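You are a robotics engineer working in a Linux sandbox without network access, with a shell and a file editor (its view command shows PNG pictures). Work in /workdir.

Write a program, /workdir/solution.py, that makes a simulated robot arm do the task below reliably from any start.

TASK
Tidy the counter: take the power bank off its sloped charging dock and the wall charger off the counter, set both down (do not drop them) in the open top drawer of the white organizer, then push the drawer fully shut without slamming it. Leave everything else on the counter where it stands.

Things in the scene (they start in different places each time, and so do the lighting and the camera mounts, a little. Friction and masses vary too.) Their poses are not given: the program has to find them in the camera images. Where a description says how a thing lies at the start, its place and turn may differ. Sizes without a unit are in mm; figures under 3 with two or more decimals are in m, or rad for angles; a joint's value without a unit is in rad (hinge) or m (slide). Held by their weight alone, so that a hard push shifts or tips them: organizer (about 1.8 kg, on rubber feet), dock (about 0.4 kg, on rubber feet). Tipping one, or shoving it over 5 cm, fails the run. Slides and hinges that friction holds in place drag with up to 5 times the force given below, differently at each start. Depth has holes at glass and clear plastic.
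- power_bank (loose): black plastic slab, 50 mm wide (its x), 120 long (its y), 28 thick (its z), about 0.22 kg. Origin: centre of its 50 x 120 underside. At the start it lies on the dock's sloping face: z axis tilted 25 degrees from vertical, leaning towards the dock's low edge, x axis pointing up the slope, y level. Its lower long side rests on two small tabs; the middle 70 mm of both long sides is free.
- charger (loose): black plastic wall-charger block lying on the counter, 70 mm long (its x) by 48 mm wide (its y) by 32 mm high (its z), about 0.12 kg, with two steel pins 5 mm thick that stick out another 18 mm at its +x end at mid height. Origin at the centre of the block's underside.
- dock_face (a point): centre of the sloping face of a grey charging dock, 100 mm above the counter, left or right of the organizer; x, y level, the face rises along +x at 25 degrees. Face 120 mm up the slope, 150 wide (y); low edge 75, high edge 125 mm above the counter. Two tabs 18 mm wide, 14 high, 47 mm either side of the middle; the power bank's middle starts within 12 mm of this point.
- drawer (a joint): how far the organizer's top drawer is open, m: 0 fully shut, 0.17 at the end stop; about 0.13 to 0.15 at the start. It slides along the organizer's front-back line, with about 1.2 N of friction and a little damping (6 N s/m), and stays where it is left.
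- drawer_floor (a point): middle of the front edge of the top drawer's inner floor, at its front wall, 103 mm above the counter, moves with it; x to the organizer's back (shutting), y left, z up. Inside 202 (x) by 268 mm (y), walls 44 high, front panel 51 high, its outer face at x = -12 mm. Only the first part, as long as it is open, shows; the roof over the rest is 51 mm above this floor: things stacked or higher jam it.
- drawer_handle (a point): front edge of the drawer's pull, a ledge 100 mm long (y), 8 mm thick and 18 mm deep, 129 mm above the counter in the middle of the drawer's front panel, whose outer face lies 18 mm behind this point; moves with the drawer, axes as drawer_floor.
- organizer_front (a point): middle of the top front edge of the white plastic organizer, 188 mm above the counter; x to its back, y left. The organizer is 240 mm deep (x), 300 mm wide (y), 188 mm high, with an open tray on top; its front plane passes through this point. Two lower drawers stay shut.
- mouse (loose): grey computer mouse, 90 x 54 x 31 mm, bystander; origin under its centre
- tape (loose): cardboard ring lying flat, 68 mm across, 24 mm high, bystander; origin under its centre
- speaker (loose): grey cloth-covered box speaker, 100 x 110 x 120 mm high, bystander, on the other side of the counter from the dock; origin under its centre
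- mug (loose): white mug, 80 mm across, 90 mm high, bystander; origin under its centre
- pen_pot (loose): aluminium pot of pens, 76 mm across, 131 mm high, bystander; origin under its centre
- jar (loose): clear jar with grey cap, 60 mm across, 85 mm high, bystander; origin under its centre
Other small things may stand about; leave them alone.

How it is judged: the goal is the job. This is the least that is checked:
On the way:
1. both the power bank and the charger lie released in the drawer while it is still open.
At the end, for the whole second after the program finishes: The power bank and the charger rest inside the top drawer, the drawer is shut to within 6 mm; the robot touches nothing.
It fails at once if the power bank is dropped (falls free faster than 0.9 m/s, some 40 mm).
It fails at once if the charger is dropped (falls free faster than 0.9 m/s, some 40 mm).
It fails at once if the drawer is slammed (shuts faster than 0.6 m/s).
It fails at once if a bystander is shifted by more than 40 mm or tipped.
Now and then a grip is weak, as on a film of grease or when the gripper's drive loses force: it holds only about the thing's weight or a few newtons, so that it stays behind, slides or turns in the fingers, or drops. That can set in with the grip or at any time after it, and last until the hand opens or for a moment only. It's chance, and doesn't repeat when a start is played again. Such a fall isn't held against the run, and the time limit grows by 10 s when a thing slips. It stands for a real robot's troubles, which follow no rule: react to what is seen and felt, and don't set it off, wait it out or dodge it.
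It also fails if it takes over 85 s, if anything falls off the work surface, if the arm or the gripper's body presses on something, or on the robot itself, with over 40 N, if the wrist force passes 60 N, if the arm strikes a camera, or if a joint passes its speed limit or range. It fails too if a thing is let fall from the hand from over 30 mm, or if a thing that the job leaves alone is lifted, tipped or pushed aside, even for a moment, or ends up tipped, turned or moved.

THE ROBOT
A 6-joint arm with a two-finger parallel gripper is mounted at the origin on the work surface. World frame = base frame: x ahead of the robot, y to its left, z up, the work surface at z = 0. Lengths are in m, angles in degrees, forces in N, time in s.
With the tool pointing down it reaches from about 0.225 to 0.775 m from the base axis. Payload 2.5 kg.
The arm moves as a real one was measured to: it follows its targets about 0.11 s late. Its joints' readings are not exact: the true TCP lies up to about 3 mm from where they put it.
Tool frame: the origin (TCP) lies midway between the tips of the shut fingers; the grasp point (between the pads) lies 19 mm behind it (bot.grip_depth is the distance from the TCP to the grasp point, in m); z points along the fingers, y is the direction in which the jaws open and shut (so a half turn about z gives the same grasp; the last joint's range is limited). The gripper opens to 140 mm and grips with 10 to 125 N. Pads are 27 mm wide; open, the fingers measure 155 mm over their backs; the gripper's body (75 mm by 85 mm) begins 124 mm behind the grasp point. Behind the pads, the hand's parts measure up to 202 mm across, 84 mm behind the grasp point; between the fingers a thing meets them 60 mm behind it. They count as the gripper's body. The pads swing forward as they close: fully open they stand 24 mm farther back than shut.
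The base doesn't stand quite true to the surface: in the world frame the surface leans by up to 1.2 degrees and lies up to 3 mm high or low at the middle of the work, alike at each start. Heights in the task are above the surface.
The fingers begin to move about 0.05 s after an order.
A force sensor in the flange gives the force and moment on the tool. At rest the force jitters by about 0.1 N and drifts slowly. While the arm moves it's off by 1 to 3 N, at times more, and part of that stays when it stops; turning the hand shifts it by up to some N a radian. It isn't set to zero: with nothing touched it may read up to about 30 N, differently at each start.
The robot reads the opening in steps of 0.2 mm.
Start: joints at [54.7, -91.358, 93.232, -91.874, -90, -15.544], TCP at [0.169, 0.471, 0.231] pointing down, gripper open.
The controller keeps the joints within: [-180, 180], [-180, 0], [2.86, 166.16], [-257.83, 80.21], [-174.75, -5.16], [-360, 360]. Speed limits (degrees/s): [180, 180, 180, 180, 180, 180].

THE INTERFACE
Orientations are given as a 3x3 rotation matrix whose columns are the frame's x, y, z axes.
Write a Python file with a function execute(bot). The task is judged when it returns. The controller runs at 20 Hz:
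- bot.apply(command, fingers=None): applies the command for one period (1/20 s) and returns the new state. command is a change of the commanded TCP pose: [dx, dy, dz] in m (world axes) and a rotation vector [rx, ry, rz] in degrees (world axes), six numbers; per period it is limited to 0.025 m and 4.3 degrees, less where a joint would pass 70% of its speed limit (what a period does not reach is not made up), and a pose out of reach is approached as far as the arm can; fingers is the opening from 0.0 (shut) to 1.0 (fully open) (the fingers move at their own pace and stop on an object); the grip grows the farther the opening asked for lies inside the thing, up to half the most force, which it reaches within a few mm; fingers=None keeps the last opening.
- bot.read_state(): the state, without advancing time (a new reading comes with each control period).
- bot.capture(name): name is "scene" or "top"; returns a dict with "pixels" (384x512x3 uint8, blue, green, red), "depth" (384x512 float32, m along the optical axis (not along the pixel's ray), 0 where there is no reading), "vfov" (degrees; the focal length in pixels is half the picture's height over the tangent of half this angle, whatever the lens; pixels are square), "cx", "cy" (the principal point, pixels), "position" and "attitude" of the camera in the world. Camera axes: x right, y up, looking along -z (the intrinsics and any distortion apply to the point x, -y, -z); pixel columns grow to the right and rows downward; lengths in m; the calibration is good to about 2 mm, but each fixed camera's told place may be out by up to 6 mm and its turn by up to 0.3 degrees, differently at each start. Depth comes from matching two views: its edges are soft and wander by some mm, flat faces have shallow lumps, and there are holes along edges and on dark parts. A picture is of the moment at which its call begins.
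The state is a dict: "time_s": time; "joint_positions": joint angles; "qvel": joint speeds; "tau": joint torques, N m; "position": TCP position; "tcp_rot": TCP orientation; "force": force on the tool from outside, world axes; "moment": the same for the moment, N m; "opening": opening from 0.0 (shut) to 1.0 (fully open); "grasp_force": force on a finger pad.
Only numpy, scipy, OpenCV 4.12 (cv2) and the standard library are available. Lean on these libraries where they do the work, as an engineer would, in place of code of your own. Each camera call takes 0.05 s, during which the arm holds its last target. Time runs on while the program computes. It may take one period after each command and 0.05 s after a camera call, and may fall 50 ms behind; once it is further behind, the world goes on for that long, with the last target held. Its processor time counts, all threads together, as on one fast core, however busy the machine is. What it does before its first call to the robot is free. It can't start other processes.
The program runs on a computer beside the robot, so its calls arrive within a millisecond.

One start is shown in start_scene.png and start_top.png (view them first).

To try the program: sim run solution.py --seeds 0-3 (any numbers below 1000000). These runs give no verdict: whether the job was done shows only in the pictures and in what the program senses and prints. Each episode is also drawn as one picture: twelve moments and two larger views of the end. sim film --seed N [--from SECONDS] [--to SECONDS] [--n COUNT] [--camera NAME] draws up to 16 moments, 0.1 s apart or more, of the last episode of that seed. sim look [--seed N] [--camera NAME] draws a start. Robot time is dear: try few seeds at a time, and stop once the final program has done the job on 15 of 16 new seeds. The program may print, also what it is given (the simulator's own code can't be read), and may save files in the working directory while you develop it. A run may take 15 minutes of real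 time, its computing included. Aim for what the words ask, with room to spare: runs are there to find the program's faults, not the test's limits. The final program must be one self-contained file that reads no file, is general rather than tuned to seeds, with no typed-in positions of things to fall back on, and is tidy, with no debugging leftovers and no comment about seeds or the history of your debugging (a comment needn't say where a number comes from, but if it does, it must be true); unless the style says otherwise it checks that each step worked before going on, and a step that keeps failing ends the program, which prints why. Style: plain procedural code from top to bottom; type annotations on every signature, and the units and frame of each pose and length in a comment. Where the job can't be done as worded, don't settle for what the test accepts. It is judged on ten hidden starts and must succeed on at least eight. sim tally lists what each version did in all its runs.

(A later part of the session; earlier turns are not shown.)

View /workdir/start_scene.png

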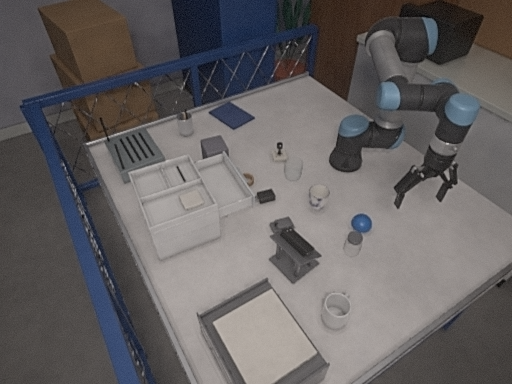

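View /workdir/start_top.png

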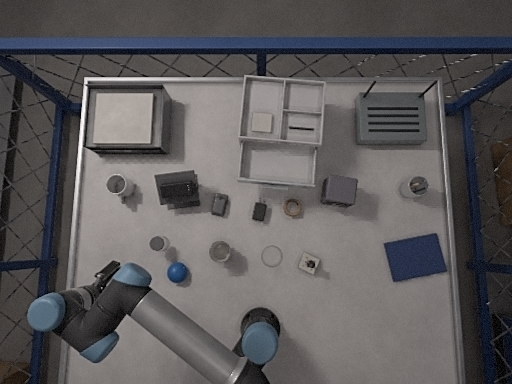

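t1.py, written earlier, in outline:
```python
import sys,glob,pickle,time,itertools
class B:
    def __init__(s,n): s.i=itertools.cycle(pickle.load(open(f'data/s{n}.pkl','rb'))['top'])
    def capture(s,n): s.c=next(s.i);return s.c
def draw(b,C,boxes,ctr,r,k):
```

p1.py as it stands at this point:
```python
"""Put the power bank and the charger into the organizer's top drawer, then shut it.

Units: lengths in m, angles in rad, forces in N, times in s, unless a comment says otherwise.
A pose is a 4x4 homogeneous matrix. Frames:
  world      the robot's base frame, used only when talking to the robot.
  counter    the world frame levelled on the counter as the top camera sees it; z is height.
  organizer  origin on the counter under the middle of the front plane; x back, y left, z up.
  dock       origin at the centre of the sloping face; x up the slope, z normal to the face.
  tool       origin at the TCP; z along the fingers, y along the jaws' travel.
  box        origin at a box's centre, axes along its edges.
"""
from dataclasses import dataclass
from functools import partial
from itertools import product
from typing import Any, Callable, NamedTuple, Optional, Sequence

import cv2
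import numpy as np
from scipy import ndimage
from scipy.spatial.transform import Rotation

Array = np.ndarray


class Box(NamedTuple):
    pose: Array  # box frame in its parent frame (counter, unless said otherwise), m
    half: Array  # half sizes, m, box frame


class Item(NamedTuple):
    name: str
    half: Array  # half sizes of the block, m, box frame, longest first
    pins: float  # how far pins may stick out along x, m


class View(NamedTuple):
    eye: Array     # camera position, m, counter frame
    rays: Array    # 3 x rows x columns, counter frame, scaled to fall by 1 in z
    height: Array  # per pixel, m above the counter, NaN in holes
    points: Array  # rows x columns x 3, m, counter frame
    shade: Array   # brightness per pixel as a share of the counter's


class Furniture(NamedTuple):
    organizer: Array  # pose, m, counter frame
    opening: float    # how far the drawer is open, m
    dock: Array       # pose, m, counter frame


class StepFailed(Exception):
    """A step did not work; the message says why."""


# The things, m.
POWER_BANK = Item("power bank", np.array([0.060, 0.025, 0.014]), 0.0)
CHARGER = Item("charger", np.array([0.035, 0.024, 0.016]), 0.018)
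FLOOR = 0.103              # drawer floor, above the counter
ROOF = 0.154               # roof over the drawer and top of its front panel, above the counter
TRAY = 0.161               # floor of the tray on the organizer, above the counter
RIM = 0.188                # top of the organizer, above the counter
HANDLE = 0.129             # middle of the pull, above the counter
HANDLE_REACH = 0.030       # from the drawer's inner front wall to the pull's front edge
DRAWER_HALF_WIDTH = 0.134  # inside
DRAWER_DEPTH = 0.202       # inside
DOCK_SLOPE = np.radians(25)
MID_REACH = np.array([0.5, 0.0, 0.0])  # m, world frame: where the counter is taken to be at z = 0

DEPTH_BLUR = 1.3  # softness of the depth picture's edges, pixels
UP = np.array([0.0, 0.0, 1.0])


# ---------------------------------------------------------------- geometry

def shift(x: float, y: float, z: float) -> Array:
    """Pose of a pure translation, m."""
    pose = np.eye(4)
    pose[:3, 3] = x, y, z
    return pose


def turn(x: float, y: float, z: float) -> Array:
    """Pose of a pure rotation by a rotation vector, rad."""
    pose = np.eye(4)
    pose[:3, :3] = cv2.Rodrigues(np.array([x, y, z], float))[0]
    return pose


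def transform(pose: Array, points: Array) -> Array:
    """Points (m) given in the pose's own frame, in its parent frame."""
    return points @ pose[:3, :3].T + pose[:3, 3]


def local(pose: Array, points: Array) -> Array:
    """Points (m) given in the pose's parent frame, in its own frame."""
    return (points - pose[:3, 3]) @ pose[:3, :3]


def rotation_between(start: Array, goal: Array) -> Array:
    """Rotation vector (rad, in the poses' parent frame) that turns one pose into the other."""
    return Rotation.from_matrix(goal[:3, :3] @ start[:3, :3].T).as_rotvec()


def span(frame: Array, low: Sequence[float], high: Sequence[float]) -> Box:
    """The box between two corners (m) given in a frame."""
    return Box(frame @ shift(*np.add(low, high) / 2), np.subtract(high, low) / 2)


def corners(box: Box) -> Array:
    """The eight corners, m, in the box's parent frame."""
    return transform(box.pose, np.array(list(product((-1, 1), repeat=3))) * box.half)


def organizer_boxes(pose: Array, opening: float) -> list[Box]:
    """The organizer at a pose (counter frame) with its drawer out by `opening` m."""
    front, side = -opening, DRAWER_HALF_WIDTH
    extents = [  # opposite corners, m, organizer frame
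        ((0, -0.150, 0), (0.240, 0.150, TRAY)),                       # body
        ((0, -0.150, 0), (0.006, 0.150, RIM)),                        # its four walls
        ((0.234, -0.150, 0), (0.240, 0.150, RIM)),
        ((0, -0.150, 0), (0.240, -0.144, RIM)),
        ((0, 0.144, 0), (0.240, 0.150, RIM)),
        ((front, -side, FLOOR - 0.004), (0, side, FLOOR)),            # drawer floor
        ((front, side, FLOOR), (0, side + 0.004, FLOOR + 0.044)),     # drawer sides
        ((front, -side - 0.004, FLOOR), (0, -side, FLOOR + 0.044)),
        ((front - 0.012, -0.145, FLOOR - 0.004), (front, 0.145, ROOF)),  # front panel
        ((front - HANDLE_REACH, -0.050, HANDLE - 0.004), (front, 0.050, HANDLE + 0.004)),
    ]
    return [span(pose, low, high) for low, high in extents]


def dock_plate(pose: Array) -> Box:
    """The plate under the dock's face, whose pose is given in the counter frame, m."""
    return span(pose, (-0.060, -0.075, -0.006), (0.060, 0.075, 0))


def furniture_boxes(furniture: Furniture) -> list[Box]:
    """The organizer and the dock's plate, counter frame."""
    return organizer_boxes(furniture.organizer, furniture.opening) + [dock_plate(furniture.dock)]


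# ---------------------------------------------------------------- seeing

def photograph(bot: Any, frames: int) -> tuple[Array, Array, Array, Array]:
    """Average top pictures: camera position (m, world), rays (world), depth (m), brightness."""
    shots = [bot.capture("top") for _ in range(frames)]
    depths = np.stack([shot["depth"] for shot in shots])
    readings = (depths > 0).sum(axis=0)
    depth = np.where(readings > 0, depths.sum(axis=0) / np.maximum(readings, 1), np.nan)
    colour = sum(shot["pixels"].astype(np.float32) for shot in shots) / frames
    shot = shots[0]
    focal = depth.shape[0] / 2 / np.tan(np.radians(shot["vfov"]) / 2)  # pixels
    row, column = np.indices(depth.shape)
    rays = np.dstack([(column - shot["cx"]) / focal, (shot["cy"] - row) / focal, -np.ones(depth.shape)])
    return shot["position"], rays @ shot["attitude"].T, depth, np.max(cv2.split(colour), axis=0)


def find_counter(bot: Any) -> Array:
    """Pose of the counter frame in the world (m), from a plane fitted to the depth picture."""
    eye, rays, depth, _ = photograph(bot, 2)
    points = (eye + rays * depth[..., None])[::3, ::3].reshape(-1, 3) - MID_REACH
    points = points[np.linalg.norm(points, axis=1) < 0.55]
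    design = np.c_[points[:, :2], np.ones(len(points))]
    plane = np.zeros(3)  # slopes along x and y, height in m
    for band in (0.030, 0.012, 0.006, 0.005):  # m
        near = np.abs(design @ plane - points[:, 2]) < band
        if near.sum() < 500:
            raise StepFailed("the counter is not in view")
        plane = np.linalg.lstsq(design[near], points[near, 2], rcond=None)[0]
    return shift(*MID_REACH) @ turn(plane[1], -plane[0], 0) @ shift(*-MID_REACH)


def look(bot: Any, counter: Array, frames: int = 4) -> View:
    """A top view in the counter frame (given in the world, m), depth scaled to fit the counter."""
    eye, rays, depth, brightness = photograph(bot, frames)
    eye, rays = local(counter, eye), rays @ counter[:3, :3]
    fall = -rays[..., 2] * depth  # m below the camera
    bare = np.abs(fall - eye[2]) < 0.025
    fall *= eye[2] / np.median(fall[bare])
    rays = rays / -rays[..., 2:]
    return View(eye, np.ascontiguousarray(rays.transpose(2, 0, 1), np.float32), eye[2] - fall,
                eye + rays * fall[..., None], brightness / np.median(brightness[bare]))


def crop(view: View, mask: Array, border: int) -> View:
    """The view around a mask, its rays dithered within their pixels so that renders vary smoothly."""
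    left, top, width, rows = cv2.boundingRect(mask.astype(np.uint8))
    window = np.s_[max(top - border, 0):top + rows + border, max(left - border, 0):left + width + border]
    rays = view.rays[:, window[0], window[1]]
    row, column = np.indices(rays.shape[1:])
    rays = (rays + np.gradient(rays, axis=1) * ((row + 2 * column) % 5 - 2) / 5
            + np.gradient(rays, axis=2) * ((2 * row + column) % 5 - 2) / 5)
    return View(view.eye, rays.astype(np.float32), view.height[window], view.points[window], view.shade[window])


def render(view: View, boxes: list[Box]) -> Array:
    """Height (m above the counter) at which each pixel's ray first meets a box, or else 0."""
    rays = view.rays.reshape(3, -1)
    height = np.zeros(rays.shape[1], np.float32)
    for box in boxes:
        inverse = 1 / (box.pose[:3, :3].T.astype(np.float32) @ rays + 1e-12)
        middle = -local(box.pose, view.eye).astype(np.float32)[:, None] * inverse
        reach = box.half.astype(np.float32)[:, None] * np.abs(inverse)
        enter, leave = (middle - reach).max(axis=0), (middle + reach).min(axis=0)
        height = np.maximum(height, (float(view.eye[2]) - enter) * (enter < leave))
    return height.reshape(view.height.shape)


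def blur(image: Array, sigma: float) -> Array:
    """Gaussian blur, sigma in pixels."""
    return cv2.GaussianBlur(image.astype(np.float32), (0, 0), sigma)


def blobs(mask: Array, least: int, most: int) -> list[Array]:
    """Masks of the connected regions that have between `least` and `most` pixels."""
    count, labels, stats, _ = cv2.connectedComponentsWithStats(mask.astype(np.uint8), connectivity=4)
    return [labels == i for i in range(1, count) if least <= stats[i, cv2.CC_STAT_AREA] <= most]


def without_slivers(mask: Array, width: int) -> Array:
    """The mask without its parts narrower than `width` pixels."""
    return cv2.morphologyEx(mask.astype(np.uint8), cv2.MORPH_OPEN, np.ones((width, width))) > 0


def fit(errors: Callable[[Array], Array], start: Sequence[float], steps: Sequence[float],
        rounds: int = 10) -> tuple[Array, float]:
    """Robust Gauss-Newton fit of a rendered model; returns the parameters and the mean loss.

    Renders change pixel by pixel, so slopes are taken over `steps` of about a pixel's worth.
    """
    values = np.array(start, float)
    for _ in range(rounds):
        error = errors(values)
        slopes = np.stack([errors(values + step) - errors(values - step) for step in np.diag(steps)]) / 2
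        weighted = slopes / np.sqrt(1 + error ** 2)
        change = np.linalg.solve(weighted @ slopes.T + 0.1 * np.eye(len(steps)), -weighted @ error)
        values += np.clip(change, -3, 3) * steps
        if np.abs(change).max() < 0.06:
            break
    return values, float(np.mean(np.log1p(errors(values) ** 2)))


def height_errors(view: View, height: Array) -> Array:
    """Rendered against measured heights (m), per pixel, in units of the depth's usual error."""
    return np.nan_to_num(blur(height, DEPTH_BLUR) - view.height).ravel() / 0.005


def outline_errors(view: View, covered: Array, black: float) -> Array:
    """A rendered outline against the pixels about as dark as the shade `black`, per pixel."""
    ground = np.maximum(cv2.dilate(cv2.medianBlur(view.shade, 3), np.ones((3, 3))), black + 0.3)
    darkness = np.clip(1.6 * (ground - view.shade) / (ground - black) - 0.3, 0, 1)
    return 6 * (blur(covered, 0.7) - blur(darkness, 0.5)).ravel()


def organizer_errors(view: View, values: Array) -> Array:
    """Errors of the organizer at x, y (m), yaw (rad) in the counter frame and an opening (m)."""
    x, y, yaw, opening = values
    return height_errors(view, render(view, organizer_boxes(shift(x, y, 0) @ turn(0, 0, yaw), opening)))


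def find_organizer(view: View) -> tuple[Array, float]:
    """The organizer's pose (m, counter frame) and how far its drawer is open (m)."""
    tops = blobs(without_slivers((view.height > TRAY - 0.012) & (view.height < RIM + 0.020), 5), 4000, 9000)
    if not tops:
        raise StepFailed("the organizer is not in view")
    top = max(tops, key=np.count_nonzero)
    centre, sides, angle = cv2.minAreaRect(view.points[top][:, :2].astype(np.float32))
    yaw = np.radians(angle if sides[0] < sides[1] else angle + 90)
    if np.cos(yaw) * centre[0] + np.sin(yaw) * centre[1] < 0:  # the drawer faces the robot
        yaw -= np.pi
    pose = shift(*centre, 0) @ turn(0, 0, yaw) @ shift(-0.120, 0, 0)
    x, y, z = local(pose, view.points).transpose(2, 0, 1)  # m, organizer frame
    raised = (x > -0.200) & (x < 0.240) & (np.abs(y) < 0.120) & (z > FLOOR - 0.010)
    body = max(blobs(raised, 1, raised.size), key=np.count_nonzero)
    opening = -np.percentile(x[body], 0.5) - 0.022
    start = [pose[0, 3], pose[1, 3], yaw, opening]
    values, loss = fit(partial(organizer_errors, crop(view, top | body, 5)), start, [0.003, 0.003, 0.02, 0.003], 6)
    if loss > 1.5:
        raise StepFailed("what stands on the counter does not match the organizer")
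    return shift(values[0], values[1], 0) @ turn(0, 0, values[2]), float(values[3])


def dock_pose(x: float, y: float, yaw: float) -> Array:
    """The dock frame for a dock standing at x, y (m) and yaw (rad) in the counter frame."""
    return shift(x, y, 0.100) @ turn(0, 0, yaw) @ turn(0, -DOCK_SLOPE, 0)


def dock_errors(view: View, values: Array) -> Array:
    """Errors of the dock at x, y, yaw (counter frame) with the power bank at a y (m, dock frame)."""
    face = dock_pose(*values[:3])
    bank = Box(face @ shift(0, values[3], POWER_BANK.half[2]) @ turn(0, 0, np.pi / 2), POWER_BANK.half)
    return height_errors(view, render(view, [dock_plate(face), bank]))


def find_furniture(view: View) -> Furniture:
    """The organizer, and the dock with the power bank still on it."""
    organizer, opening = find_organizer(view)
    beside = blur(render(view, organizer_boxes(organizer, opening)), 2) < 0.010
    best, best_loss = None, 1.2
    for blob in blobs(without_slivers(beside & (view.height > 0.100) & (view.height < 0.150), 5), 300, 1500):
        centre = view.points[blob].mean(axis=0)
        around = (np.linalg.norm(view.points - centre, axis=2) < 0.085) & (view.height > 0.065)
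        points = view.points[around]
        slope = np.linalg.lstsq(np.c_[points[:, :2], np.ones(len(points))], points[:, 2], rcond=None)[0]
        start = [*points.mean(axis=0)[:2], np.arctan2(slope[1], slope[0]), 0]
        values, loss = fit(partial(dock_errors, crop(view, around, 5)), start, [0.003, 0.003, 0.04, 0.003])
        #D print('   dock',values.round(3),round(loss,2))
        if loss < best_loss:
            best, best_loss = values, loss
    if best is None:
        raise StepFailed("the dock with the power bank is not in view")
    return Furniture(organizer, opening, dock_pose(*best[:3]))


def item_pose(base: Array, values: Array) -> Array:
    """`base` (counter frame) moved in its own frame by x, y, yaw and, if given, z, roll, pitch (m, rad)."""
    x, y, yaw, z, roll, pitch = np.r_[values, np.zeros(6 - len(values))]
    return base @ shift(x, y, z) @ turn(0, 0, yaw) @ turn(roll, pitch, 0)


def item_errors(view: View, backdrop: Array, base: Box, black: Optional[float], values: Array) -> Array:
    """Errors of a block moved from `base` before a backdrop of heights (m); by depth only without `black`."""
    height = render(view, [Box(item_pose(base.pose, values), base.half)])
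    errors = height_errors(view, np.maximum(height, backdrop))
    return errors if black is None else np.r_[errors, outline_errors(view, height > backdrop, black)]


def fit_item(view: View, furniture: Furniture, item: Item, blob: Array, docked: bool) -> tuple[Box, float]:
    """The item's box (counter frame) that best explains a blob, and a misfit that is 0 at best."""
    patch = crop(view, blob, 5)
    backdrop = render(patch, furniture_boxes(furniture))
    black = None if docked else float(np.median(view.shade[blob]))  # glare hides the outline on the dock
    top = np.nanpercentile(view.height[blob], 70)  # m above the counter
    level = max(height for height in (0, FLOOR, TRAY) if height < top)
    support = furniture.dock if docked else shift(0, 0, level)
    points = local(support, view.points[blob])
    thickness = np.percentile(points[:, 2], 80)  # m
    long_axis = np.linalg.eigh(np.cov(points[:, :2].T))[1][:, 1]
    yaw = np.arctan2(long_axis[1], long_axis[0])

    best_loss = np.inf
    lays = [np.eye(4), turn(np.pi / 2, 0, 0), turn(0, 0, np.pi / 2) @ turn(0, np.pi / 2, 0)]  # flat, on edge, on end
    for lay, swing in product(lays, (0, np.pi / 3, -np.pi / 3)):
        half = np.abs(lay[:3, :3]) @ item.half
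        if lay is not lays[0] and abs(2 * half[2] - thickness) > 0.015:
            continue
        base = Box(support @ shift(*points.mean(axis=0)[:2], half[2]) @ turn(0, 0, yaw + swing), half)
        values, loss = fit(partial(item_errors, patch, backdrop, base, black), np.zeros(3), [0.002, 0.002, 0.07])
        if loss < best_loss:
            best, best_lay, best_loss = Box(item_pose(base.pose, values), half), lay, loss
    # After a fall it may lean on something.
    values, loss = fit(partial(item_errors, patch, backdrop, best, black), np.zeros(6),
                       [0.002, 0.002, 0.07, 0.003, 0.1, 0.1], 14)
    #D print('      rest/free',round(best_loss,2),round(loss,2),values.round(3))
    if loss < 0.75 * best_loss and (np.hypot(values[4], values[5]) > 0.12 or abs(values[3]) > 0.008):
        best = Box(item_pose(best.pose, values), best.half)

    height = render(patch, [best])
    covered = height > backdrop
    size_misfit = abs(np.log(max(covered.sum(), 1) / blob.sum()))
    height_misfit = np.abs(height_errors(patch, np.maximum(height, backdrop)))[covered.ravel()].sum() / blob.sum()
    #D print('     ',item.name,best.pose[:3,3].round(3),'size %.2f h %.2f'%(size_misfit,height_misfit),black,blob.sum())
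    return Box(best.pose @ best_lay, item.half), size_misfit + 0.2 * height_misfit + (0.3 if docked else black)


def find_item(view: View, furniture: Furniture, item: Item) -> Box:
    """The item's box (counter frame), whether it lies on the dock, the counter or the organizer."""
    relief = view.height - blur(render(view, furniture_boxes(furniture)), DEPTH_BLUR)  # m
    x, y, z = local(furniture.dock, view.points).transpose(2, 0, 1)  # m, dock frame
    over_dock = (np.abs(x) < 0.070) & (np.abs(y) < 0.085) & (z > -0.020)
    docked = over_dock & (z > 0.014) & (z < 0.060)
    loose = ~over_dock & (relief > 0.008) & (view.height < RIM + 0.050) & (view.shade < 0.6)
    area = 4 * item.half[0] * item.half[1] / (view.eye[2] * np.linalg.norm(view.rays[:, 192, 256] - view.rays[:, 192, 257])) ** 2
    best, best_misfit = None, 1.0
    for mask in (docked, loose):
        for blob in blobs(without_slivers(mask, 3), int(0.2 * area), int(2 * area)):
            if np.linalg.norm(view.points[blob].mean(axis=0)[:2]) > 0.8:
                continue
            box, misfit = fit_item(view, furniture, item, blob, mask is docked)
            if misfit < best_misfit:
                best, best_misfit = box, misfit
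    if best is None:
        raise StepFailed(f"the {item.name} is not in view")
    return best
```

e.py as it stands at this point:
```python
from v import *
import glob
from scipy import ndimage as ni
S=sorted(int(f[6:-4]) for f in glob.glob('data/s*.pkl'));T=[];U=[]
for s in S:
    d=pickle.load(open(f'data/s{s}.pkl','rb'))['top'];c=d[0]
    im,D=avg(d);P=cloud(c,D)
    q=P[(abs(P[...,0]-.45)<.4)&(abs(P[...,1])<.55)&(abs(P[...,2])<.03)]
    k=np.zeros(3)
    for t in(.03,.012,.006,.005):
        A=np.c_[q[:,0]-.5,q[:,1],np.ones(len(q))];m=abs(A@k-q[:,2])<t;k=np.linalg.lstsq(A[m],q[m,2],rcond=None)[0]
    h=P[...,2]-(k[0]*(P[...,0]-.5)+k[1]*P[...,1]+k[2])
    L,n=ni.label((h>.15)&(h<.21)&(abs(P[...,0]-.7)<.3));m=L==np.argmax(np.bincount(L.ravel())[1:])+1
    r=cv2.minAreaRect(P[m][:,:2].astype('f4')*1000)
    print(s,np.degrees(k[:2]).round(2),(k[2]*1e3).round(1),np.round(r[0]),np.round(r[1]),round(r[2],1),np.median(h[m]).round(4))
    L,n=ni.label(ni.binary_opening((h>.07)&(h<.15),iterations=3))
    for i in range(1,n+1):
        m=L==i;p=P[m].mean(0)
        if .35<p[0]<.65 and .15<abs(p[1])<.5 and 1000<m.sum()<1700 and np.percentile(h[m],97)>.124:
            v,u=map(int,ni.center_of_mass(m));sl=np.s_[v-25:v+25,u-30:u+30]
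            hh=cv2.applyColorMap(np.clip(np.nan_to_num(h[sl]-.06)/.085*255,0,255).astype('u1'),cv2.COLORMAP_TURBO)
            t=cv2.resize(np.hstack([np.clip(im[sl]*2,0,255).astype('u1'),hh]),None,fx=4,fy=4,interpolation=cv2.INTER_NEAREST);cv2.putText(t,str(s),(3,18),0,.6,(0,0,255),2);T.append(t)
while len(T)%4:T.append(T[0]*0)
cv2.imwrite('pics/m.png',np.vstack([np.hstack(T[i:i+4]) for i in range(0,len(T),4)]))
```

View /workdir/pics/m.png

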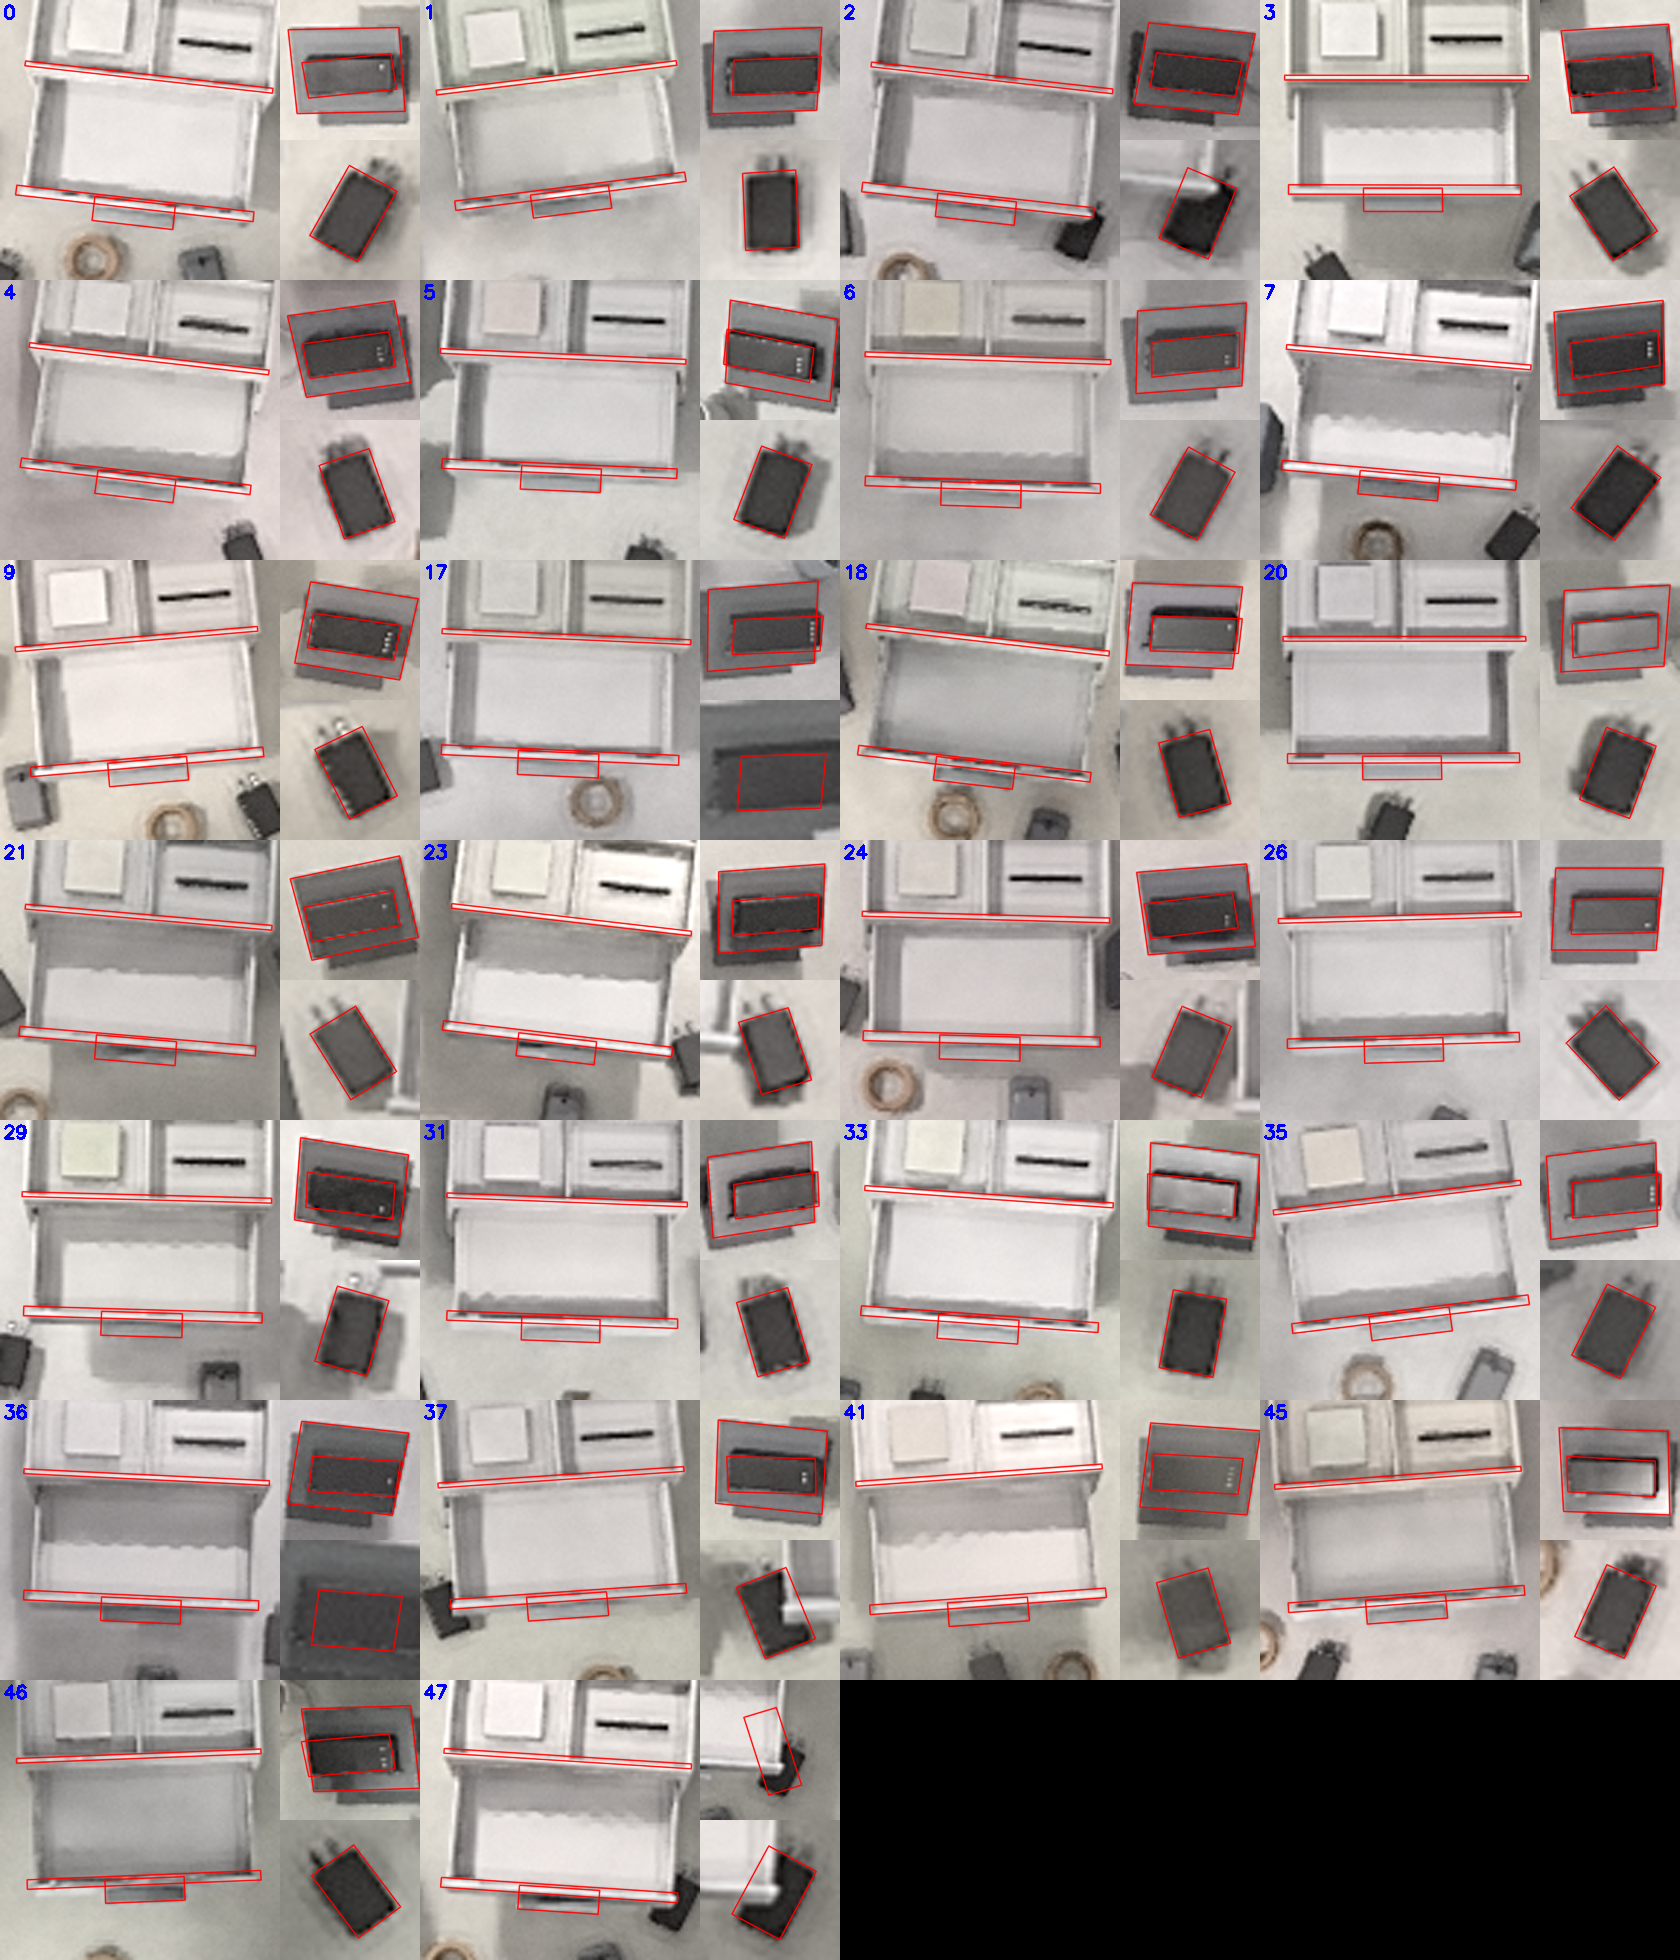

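```bash
cd /workdir; python3 - <<'E'
s=open('p1.py').read()
s=s[:s.index('def fit_item')]
s=s.replace('-0.145, FLOOR','-0.143, FLOOR').replace('front, 0.145','front, 0.143')
s=s.replace('''def find_furniture(view: View) -> Furniture:
    """The organizer, and the dock with the power bank still on it."""''','''def find_furniture(view: View) -> tuple[Furniture, Box]:
    """The organizer and the dock, and the power bank as it lies on the dock (counter frame)."""''')
s=s.replace("return Furniture(organizer, opening, dock_pose(*best[:3]))","dock = dock_pose(*best[:3])\n    return Furniture(organizer, opening, dock), docked_bank(dock, best[3])")
s=s.replace('''    bank = Box(face @ shift(0, values[3], POWER_BANK.half[2]) @ turn(0, 0, np.pi / 2), POWER_BANK.half)
    return height_errors(view, render(view, [dock_plate(face), bank]))''','''    return height_errors(view, render(view, [dock_plate(face), docked_bank(face, values[3])]))''')
s=s.replace('''def dock_errors''','''def docked_bank(dock: Array, offset: float) -> Box:
    """The power bank (counter frame) on a dock's tabs, `offset` m along the dock's y."""
    return Box(dock @ shift(0, offset, POWER_BANK.half[2]) @ turn(0, 0, np.pi / 2), POWER_BANK.half)


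def dock_errors''')
s=s.replace('FLOOR = 0.103','MOUSE = Item("mouse", np.array([0.045, 0.027, 0.0155]), 0.0)  # looks much like the charger\nFLOOR = 0.103')
s+='''def fit_item(view: View, furniture: Furniture, item: Item, blob: Array, fallen: bool) -> tuple[Box, float]:
    """The item's box (counter frame) that best explains a blob, and the fit's loss.

    It is taken to lie flat, unless it may have `fallen` onto its edge or against something.
    """
    patch = crop(view, blob, 6)
    backdrop = render(patch, furniture_boxes(furniture))
    top = np.percentile(view.height[blob], 60)  # m above the counter
    if over_dock(furniture, view.points[blob]).mean() > 0.5:
        support, black = furniture.dock, None  # glare can hide an outline on the dock
    else:
        support = shift(0, 0, max(level for level in (0, FLOOR, TRAY) if level < top))
        black = float(np.median(view.shade[blob]))
    points = local(support, view.points[blob])
    thickness = np.percentile(points[:, 2], 80)  # m
    long_axis = np.linalg.eigh(np.cov(points[:, :2].T))[1][:, 1]
    yaw = np.arctan2(long_axis[1], long_axis[0])

    lays = [FLAT] + [lay for lay in (ON_EDGE, ON_END)
                     if fallen and abs(2 * np.abs(lay[2, :3]) @ item.half - thickness) < 0.015]
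    best_loss = np.inf
    for lay, swing in product(lays, (0, np.pi / 3, -np.pi / 3)):
        half = np.abs(lay[:3, :3]) @ item.half
        base = Box(support @ shift(*points.mean(axis=0)[:2], half[2]) @ turn(0, 0, yaw + swing), half)
        values, loss = fit(partial(item_errors, patch, backdrop, base, black), np.zeros(3), [0.002, 0.002, 0.07])
        if loss < best_loss:
            best, best_lay, best_loss = Box(item_pose(base.pose, values), half), lay, loss
    if fallen:
        values, loss = fit(partial(item_errors, patch, backdrop, best, black), np.zeros(6),
                           [0.002, 0.002, 0.07, 0.003, 0.1, 0.1], 20)
        if loss < 0.75 * best_loss and (np.hypot(values[4], values[5]) > 0.15 or values[3] > 0.008):
            best, best_loss = Box(item_pose(best.pose, values), best.half), loss
    return Box(best.pose @ best_lay, item.half), best_loss


def over_dock(furniture: Furniture, points: Array) -> Array:
    """Which points (m, counter frame) lie on the dock's face or just above it."""
    return np.all(np.abs(local(furniture.dock, points) - 0.020 * UP) < (0.070, 0.085, 0.040), axis=-1)


def arm_pixels(view: View) -> Array:
    """Mask of the robot, the only thing taller than the organizer, with its soft edges."""
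    robot = (view.height > RIM + 0.060) | (np.hypot(view.points[..., 0], view.points[..., 1]) < 0.110)
    return ndimage.maximum_filter(robot, 9)


def dark_things(view: View, furniture: Furniture) -> list[Array]:
    """Masks of the small dark things that rise above the counter or the furniture."""
    relief = view.height - blur(render(view, furniture_boxes(furniture)), DEPTH_BLUR)  # m
    on_dock = over_dock(furniture, view.points)
    docked = on_dock & (local(furniture.dock, view.points)[..., 2] > 0.014)
    loose = ~on_dock & (relief > 0.008) & (view.shade < 0.65)
    usable = ~arm_pixels(view) & (np.hypot(view.points[..., 0], view.points[..., 1]) < 0.8)
    return [blob for mask in (docked, loose) for blob in blobs(without_slivers(mask & usable, 3), 50, 1100)]


def find_charger(view: View, furniture: Furniture) -> Box:
    """The charger lying on the counter (counter frame): dark, and more its size than the mouse's."""
    best, best_misfit = None, 1.2
    for blob in dark_things(view, furniture):
        if not 0.020 < np.median(view.height[blob]) < 0.050:
            continue
        box, loss = fit_item(view, furniture, CHARGER, blob, fallen=False)
        _, mouse_loss = fit_item(view, furniture, MOUSE, blob, fallen=False)
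        misfit = np.median(view.shade[blob]) + loss + (loss - mouse_loss)
        #D print('    ',box.pose[:2,3].round(3),blob.sum(),np.round([np.median(view.shade[blob]),loss,mouse_loss,misfit],2))
        if misfit < best_misfit:
            best, best_misfit = box, misfit
    if best is None:
        raise StepFailed("the charger is not in view")
    return best


'''
s=s.replace('''def transform(''','''# Turns of an item's box frame for the three ways it can rest.
FLAT, ON_EDGE, ON_END = np.eye(4), turn(np.pi / 2, 0, 0), turn(0, 0, np.pi / 2) @ turn(0, np.pi / 2, 0)
DOWNWARD = turn(np.pi, 0, 0)  # tool pointing down, jaws along y


def transform(''')
open('p1.py','w').write(s)
E
cat > p2.py <<'E'
# ---------------------------------------------------------------- planning

def tip_setback(gap: float) -> float:
    """How far the fingertips stand behind the TCP (m) with the jaws `gap` m apart."""
    return LINK - np.sqrt(LINK ** 2 - (gap / 2 - 0.005) ** 2)


def hand_clearance(tool: Array, gap: float, points: Array) -> float:
    """Least distance (m) from points to the hand at a pose (both counter frame), jaws `gap` m apart."""
    x, y, z = local(tool, points).T.astype(np.float32)
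    x, y = np.abs(x), np.abs(y)
    tips = tip_setback(gap)
    outline = [  # half sizes along the tool's x and y from a distance behind the TCP onwards, m
        (PAD_HALF_WIDTH, gap / 2 + PAD_THICKNESS, tips),
        (PAD_HALF_WIDTH, gap / 2 + 0.013, tips + 0.037),
        (0.017, gap / 2 + 0.032, tips + 0.072),
        (0.019, 0.066, 0.140),
        (0.040, 0.040, 0.198),
    ]
    return float(np.sqrt(min(
        (np.maximum(x - half_x, 0) ** 2 + np.maximum(y - half_y, 0) ** 2 + np.maximum(z + back, 0) ** 2).min(initial=1)
        for half_x, half_y, back in outline)))


def surface_points(box: Box) -> Array:
    """Points about 6 mm apart on a box's faces, m, in its parent frame."""
    axes = [np.linspace(-1, 1, int(half / 0.003) + 2) for half in box.half]
    grid = np.stack(np.meshgrid(*axes), axis=-1).reshape(-1, 3)
    return transform(box.pose, grid[np.abs(grid).max(axis=1) == 1] * box.half)

def clutter(view,furniture,box):
    known = ndimage.maximum_filter(render(view, organizer_boxes(furniture.organizer,furniture.opening) + [box]) > 0, 7)
    return view.points[(view.height > 0.010) & ~known & ~arm_pixels(view)]

def arm(tool):
    z=tool[:3,2];W=tool[:3,3]-.344*z
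    r=np.hypot(*W[:2])
    if r<.15: return None
    q1=np.arctan2(W[1],W[0])-np.arcsin(.134/r);n=np.array([-np.sin(q1),np.cos(q1),0]);u=np.array([np.cos(q1),np.sin(q1),0])
    e=np.cross(z,n);e/=np.linalg.norm(e)
    W1=W-.1*e;a,b=W1@u,W1[2]-.163;d=np.hypot(a,b)
    el=np.arctan2(b,a)+np.arccos((.425**2+d*d-.392**2)/(2*.425*d))
    dist=(W@u)*np.sin(el)-(W[2]-.163)*np.cos(el)
    return np.round([r,d,np.degrees(el),dist],3)
E
cat > t2.py <<'E'
from t1 import *
LINK=.1;PAD_HALF_WIDTH=.0135;PAD_THICKNESS=.0075
exec(open('p2.py').read())
for s in sorted(int(f[6:-4]) for f in glob.glob('data/s*.pkl')):
    b=B(s);C=find_counter(b);v=look(b,C);F,pb=find_furniture(v);ch=find_charger(v,F)
    print(s,local(F.organizer,ch.pose[:3,3]).round(3))
    if ch.pose[0,0]<0: ch=Box(ch.pose@turn(0,0,np.pi),ch.half)
    for op,rolls in((F.opening,[0]),(F.opening,[0,-10,10,-20,20]),(0.04,[0]),(0,[0])):
        P=np.vstack([clutter(v,F,ch)]+[surface_points(x) for x in organizer_boxes(F.organizer,op)]);P=P[np.linalg.norm(P[:,:2]-ch.pose[:2,3],axis=1)<.2]
        R=[]
        for p,r,o,g in product(range(-45,46,5),rolls,(0,-.01,.01,-.02,.02),(.064,)):
            a=np.radians(p);T=ch.pose@shift(o,0,.006)@DOWNWARD@turn(np.radians(r),0,0)@turn(0,a,0)@shift(0,0,.013-.0135*abs(np.tan(a)))
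            c=hand_clearance(T,g,P);R.append((min(c,.015)-.008*abs(a)-.1*abs(o)-.0003*abs(r),round(c*1e3),p,r,o,arm(T)))
        best=max(R,key=lambda x:x[0]);print('        ',round(op,2),len(rolls),best[1:])
        if best[1]>=13 and op>.1 and len(rolls)==1:break
E
export OMP_NUM_THREADS=1 OPENBLAS_NUM_THREADS=1; python3 t2.py -v
```

```text
   dock [ 0.63  -0.279 -0.973  0.004] 1.92
   dock [ 0.508  0.328  0.014 -0.009] 0.58
     [ 0.62  -0.248] 162 [0.46 1.99 1.98 2.46]
     [ 0.4   -0.095] 285 [0.55 0.46 0.37 1.09]
     [0.399 0.189] 235 [0.4  0.22 0.54 0.31]
0 [-0.259  0.178  0.016]
         0.14 1 (34, 0, 0, 0, array([ 0.441,  0.372, 89.112,  0.417]))
   dock [0.584 0.376 0.19  0.006] 2.05
   dock [ 0.532 -0.367  0.016 -0.006] 0.53
     [0.47  0.215] 218 [0.31 0.27 0.75 0.1 ]
     [ 0.41  -0.109] 170 [0.57 0.46 0.57 0.92]
1 [-0.199  0.249  0.016]
         0.13 1 (50, 0, 0, 0, array([ 0.517,  0.443, 79.109,  0.455]))
   dock [ 0.579  0.335  0.049 -0.002] 2.13
   dock [ 0.508 -0.409 -0.086  0.005] 0.74
     [ 0.472 -0.221] 189 [0.21 0.35 0.46 0.44]
2 [-0.153 -0.15   0.016]
         0.14 1 (17, 25, 0, -0.02, array([ 0.359,  0.272, 91.7  ,  0.338]))
   dock [0.559 0.244 0.083 0.008] 0.6
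   dock [ 0.515 -0.339 -1.273 -0.005] 2.27
     [0.714 0.396] 51 [0.53 1.82 1.89 2.28]
     [ 0.457 -0.035] 214 [0.37 0.25 0.57 0.3 ]
3 [-0.231  0.086  0.016]
         0.12 1 (29, 0, 0, 0, array([ 0.458,  0.388, 86.738,  0.427]))
   dock [ 0.564 -0.29  -0.017 -0.014] 1.88
   dock [ 0.53   0.399  0.154 -0.005] 0.71
     [0.543 0.57 ] 86 [0.52 1.5  1.51 2.01]
     [ 0.46  -0.059] 225 [0.37 0.21 0.55 0.24]
     [0.402 0.145] 277 [0.41 0.39 0.4  0.78]
4 [-0.211 -0.153  0.016]
         0.13 1 (43, 0, 0, 0, array([ 0.464,  0.393, 86.048,  0.43 ]))
   dock [ 0.574 -0.32  -0.669  0.002] 2.18
   dock [ 0.53   0.438 -0.192  0.006] 0.52
     [ 0.47  -0.553] 58 [0.52 1.57 1.59 2.06]
     [0.434 0.062] 228 [0.37 0.26 0.58 0.31]
     [ 0.419 -0.104] 214 [0.57 0.39 0.37 0.99]
     [0.279 0.163] 55 [0.62 1.26 1.19 1.95]
5 [-0.244 -0.098  0.016]
         0.12 1 (56, 0, 0, 0, array([ 0.439,  0.37 , 89.462,  0.416]))
   dock [ 0.538  0.34   0.816 -0.   ] 2.18
   dock [ 0.532 -0.469  0.086  0.006] 0.61
     [0.515 0.107] 219 [0.39 0.23 0.55 0.3 ]
     [0.464 0.609] 188 [0.54 1.66 1.67 2.18]
     [ 0.412 -0.115] 251 [0.57 0.41 0.33 1.06]
6 [-0.181  0.236  0.016]
         0.14 1 (45, 0, 0, 0, array([ 0.526,  0.451, 78.007,  0.458]))
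   dock [0.589 0.295 0.378 0.01 ] 2.55
   dock [ 0.533 -0.315  0.137  0.001] 0.63
     [0.685 0.394] 55 [0.24 2.2  2.35 2.3 ]
     [0.492 0.564] 124 [0.59 1.55 1.47 2.21]
     [ 0.482 -0.069] 245 [0.26 0.22 0.54 0.15]
     [ 0.413 -0.181] 53 [0.56 0.25 0.88 0.18]
     [0.193 0.323] 74 [0.55 1.18 1.45 1.46]
7 [-0.186 -0.151  0.016]
         0.13 1 (18, 5, 0, -0.02, array([ 0.444,  0.371, 87.787,  0.416]))
   dock [0.586 0.348 0.17  0.002] 2.23
   dock [ 0.49  -0.266 -0.188  0.006] 0.57
     [ 0.454 -0.577] 113 [0.55 1.57 1.65 2.03]
     [ 0.451 -0.125] 198 [0.35 0.31 0.69 0.29]
     [0.218 0.312] 56 [0.56 1.07 1.15 1.56]
9 [-0.206 -0.152  0.016]
         0.14 1 (12, 0, 0, 0.02, array([ 0.483,  0.41 , 83.506,  0.439]))
         0.14 5 (18, 0, -10, 0, array([ 0.431,  0.354, 88.38 ,  0.404]))
         0.04 1 (15, -5, 0, 0.02, array([ 0.505,  0.433, 81.098,  0.451]))
         0 1 (15, -5, 0, 0.02, array([ 0.505,  0.433, 81.098,  0.451]))
   dock [ 0.515  0.307  0.743 -0.003] 2.29
   dock [ 0.435 -0.393  0.097 -0.011] 0.66
     [0.472 0.099] 201 [0.46 0.36 0.76 0.41]
17 [-0.145  0.179  0.016]
         0.13 1 (15, 25, 0, -0.02, array([ 0.321,  0.236, 98.524,  0.313]))
   dock [ 0.583  0.354  0.911 -0.006] 2.29
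   dock [ 0.461 -0.275 -0.016 -0.012] 0.55
     [ 0.492 -0.099] 245 [0.29 0.24 0.49 0.27]
     [0.383 0.027] 274 [0.42 0.46 0.47 0.88]
     [0.218 0.33 ] 52 [0.58 1.07 1.26 1.45]
18 [-0.106 -0.208  0.016]
         0.14 1 (15, 15, 0, -0.02, array([ 0.411,  0.334, 90.73 ,  0.391]))
   dock [ 0.565  0.286  0.751 -0.005] 2.23
   dock [ 0.517 -0.443  0.055  0.008] 0.64
     [ 0.435 -0.116] 211 [0.34 0.27 0.61 0.27]
     [0.286 0.141] 66 [0.55 1.08 1.06 1.66]
     [0.21  0.327] 130 [0.52 0.94 1.06 1.35]
20 [-0.219  0.006  0.016]
         0.13 1 (23, 5, 0, 0, array([ 0.422,  0.351, 90.883,  0.403]))
   dock [ 0.589 -0.337 -0.921 -0.009] 2.17
   dock [0.481 0.222 0.195 0.002] 0.45
     [0.537 0.1  ] 196 [0.5  0.46 0.65 0.77]
     [ 0.302 -0.221] 230 [0.6  0.53 0.46 1.19]
21 [-0.09   0.18   0.016]
         0.14 1 (0, 0, 0, 0, array([ 0.547,  0.47 , 75.492,  0.465]))
         0.14 5 (0, 0, 0, 0, array([ 0.547,  0.47 , 75.492,  0.465]))
         0.04 1 (15, 30, 0, -0.02, array([ 0.373,  0.28 , 88.515,  0.344]))
         0 1 (15, 30, 0, -0.02, array([ 0.373,  0.28 , 88.515,  0.344]))
   dock [ 0.583  0.278  0.626 -0.002] 2.21
   dock [ 0.552 -0.379  0.094  0.003] 0.52
     [ 0.56  -0.198] 228 [0.51 0.43 0.49 0.87]
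     [ 0.481 -0.016] 164 [0.51 0.84 0.66 1.54]
     [0.193 0.329] 71 [0.52 1.41 1.57 1.79]
23 [-0.124 -0.191  0.016]
         0.14 1 (16, 15, 0, -0.02, array([ 0.508,  0.426, 78.002,  0.442]))
   dock [ 0.567 -0.314 -0.09  -0.017] 1.65
   dock [0.469 0.258 0.104 0.004] 0.65
     [0.52  0.084] 221 [0.5  0.52 0.6  0.93]
     [0.489 0.595] 51 [0.55 1.95 2.03 2.42]
24 [-0.081  0.181  0.016]
         0.14 1 (11, 40, 0, -0.02, array([ 0.348,  0.248, 79.854,  0.295]))
         0.14 5 (18, 45, 10, -0.01, array([ 0.306,  0.206, 74.54 ,  0.239]))
         0.04 1 (23, 0, 0, 0, array([ 0.527,  0.452, 77.896,  0.459]))
         0 1 (41, 0, 0, 0, array([ 0.527,  0.452, 77.896,  0.459]))
   dock [ 0.53   0.326  0.438 -0.018] 1.92
   dock [ 0.545 -0.249  0.017 -0.005] 0.61
     [0.519 0.569] 257 [0.53 1.51 1.4  2.15]
     [ 0.443 -0.007] 267 [0.52 0.37 0.36 0.91]
     [0.37  0.265] 233 [0.4  0.27 0.48 0.45]
26 [-0.322  0.232  0.016]
         0.14 1 (54, 0, 0, 0, array([ 0.455,  0.385, 87.239,  0.425]))
   dock [ 0.532 -0.325 -1.41  -0.016] 2.11
   dock [ 0.507  0.255 -0.181 -0.008] 0.66
     [0.701 0.412] 58 [0.53 1.74 1.72 2.28]
     [0.49  0.115] 218 [0.36 0.31 0.7  0.27]
     [0.51  0.591] 93 [0.55 1.65 1.64 2.21]
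     [ 0.442 -0.164] 162 [0.52 0.78 0.69 1.4 ]
     [0.193 0.31 ] 75 [0.52 1.39 1.48 1.82]
29 [-0.18   0.17   0.016]
         0.13 1 (12, 0, 0, 0.01, array([ 0.512,  0.438, 79.748,  0.453]))
         0.13 5 (21, 0, 10, 0, array([ 0.478,  0.403, 83.42 ,  0.435]))
         0.04 1 (13, -10, 0, 0, array([ 0.555,  0.485, 75.42 ,  0.474]))
         0 1 (13, -10, 0, 0, array([ 0.555,  0.485, 75.42 ,  0.474]))
   dock [0.584 0.336 1.035 0.006] 2.32
   dock [ 0.533 -0.388  0.174 -0.01 ] 0.58
     [0.49  0.191] 259 [0.57 0.33 0.32 0.91]
     [0.473 0.099] 215 [0.34 0.24 0.52 0.3 ]
     [0.214 0.328] 337 [0.57 1.53 1.42 2.21]
31 [-0.225  0.197  0.016]
         0.14 1 (19, 0, 0, 0, array([ 0.483,  0.411, 83.458,  0.44 ]))
   dock [ 0.561 -0.374 -0.212 -0.004] 1.84
   dock [ 0.537  0.269 -0.093  0.01 ] 0.62
     [0.438 0.133] 289 [0.51 0.34 0.28 0.92]
     [0.43  0.015] 250 [0.31 0.17 0.53 0.12]
33 [-0.255  0.06   0.016]
         0.14 1 (52, 0, 0, 0, array([ 0.431,  0.363, 90.61 ,  0.411]))
   dock [ 0.513 -0.358  0.109 -0.01 ] 0.55
   dock [ 0.513  0.319  0.515 -0.01 ] 1.67
     [0.712 0.41 ] 68 [0.59 1.67 1.58 2.35]
     [0.457 0.627] 201 [0.59 1.58 1.51 2.23]
     [0.447 0.209] 238 [0.36 0.31 0.72 0.27]
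     [0.285 0.156] 229 [0.58 1.48 1.23 2.3 ]
35 [-0.157  0.28   0.016]
         0.13 1 (15, 10, 0, -0.01, array([ 0.455,  0.378, 85.502,  0.419]))
   dock [ 0.558  0.309  0.333 -0.008] 2.32
   dock [ 0.545 -0.328 -0.093 -0.003] 0.58
     [ 0.525 -0.186] 212 [0.47 0.38 0.77 0.46]
     [ 0.449 -0.013] 110 [0.48 0.7  0.68 1.2 ]
36 [-0.164 -0.195  0.016]
         0.14 1 (15, 20, 0, 0, array([ 0.447,  0.362, 82.994,  0.402]))
   dock [ 0.524 -0.355 -0.446  0.003] 1.82
   dock [ 0.507  0.259 -0.119 -0.008] 0.71
     [0.529 0.064] 178 [0.35 0.32 0.53 0.45]
37 [-0.123  0.152  0.016]
         0.13 1 (20, 45, 0, -0.02, array([ 0.286,  0.174, 85.497,  0.244]))
   dock [ 0.54   0.353  1.352 -0.007] 1.83
   dock [ 0.537 -0.338 -0.074  0.011] 0.56
     [ 0.46  -0.013] 239 [0.47 0.29 0.53 0.53]
     [0.186 0.329] 103 [0.58 1.15 1.28 1.6 ]
41 [-0.228  0.     0.016]
         0.14 1 (28, 0, 0, 0, array([ 0.46 ,  0.389, 86.559,  0.428]))
   dock [ 0.548 -0.321 -0.857  0.009] 2.42
   dock [ 0.542  0.325 -0.034 -0.002] 0.61
     [0.452 0.08 ] 219 [0.38 0.32 0.54 0.48]
45 [-0.214  0.122  0.016]
         0.13 1 (20, 0, 0, 0, array([ 0.459,  0.388, 86.704,  0.427]))
   dock [ 0.608 -0.337 -0.829  0.006] 2.27
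   dock [0.526 0.442 0.02  0.009] 0.72
     [ 0.515 -0.22 ] 246 [0.26 0.18 0.55 0.08]
     [ 0.396 -0.003] 268 [0.55 0.46 0.4  1.06]
     [0.225 0.315] 80 [0.55 1.09 1.14 1.6 ]
46 [-0.188 -0.275  0.016]
         0.14 1 (25, 0, 0, 0, array([ 0.56 ,  0.483, 73.861,  0.47 ]))
   dock [0.554 0.28  0.209 0.012] 1.67
   dock [ 0.498 -0.352 -0.01   0.001] 0.59
     [ 0.513 -0.129] 168 [0.23 0.28 0.43 0.35]
     [ 0.423 -0.036] 121 [0.49 0.59 0.59 1.07]
     [0.198 0.323] 72 [0.53 1.38 1.58 1.71]
47 [-0.139 -0.152  0.016]
         0.15 1 (14, 45, 0, -0.02, array([ 0.286,  0.185, 77.065,  0.223]))
```

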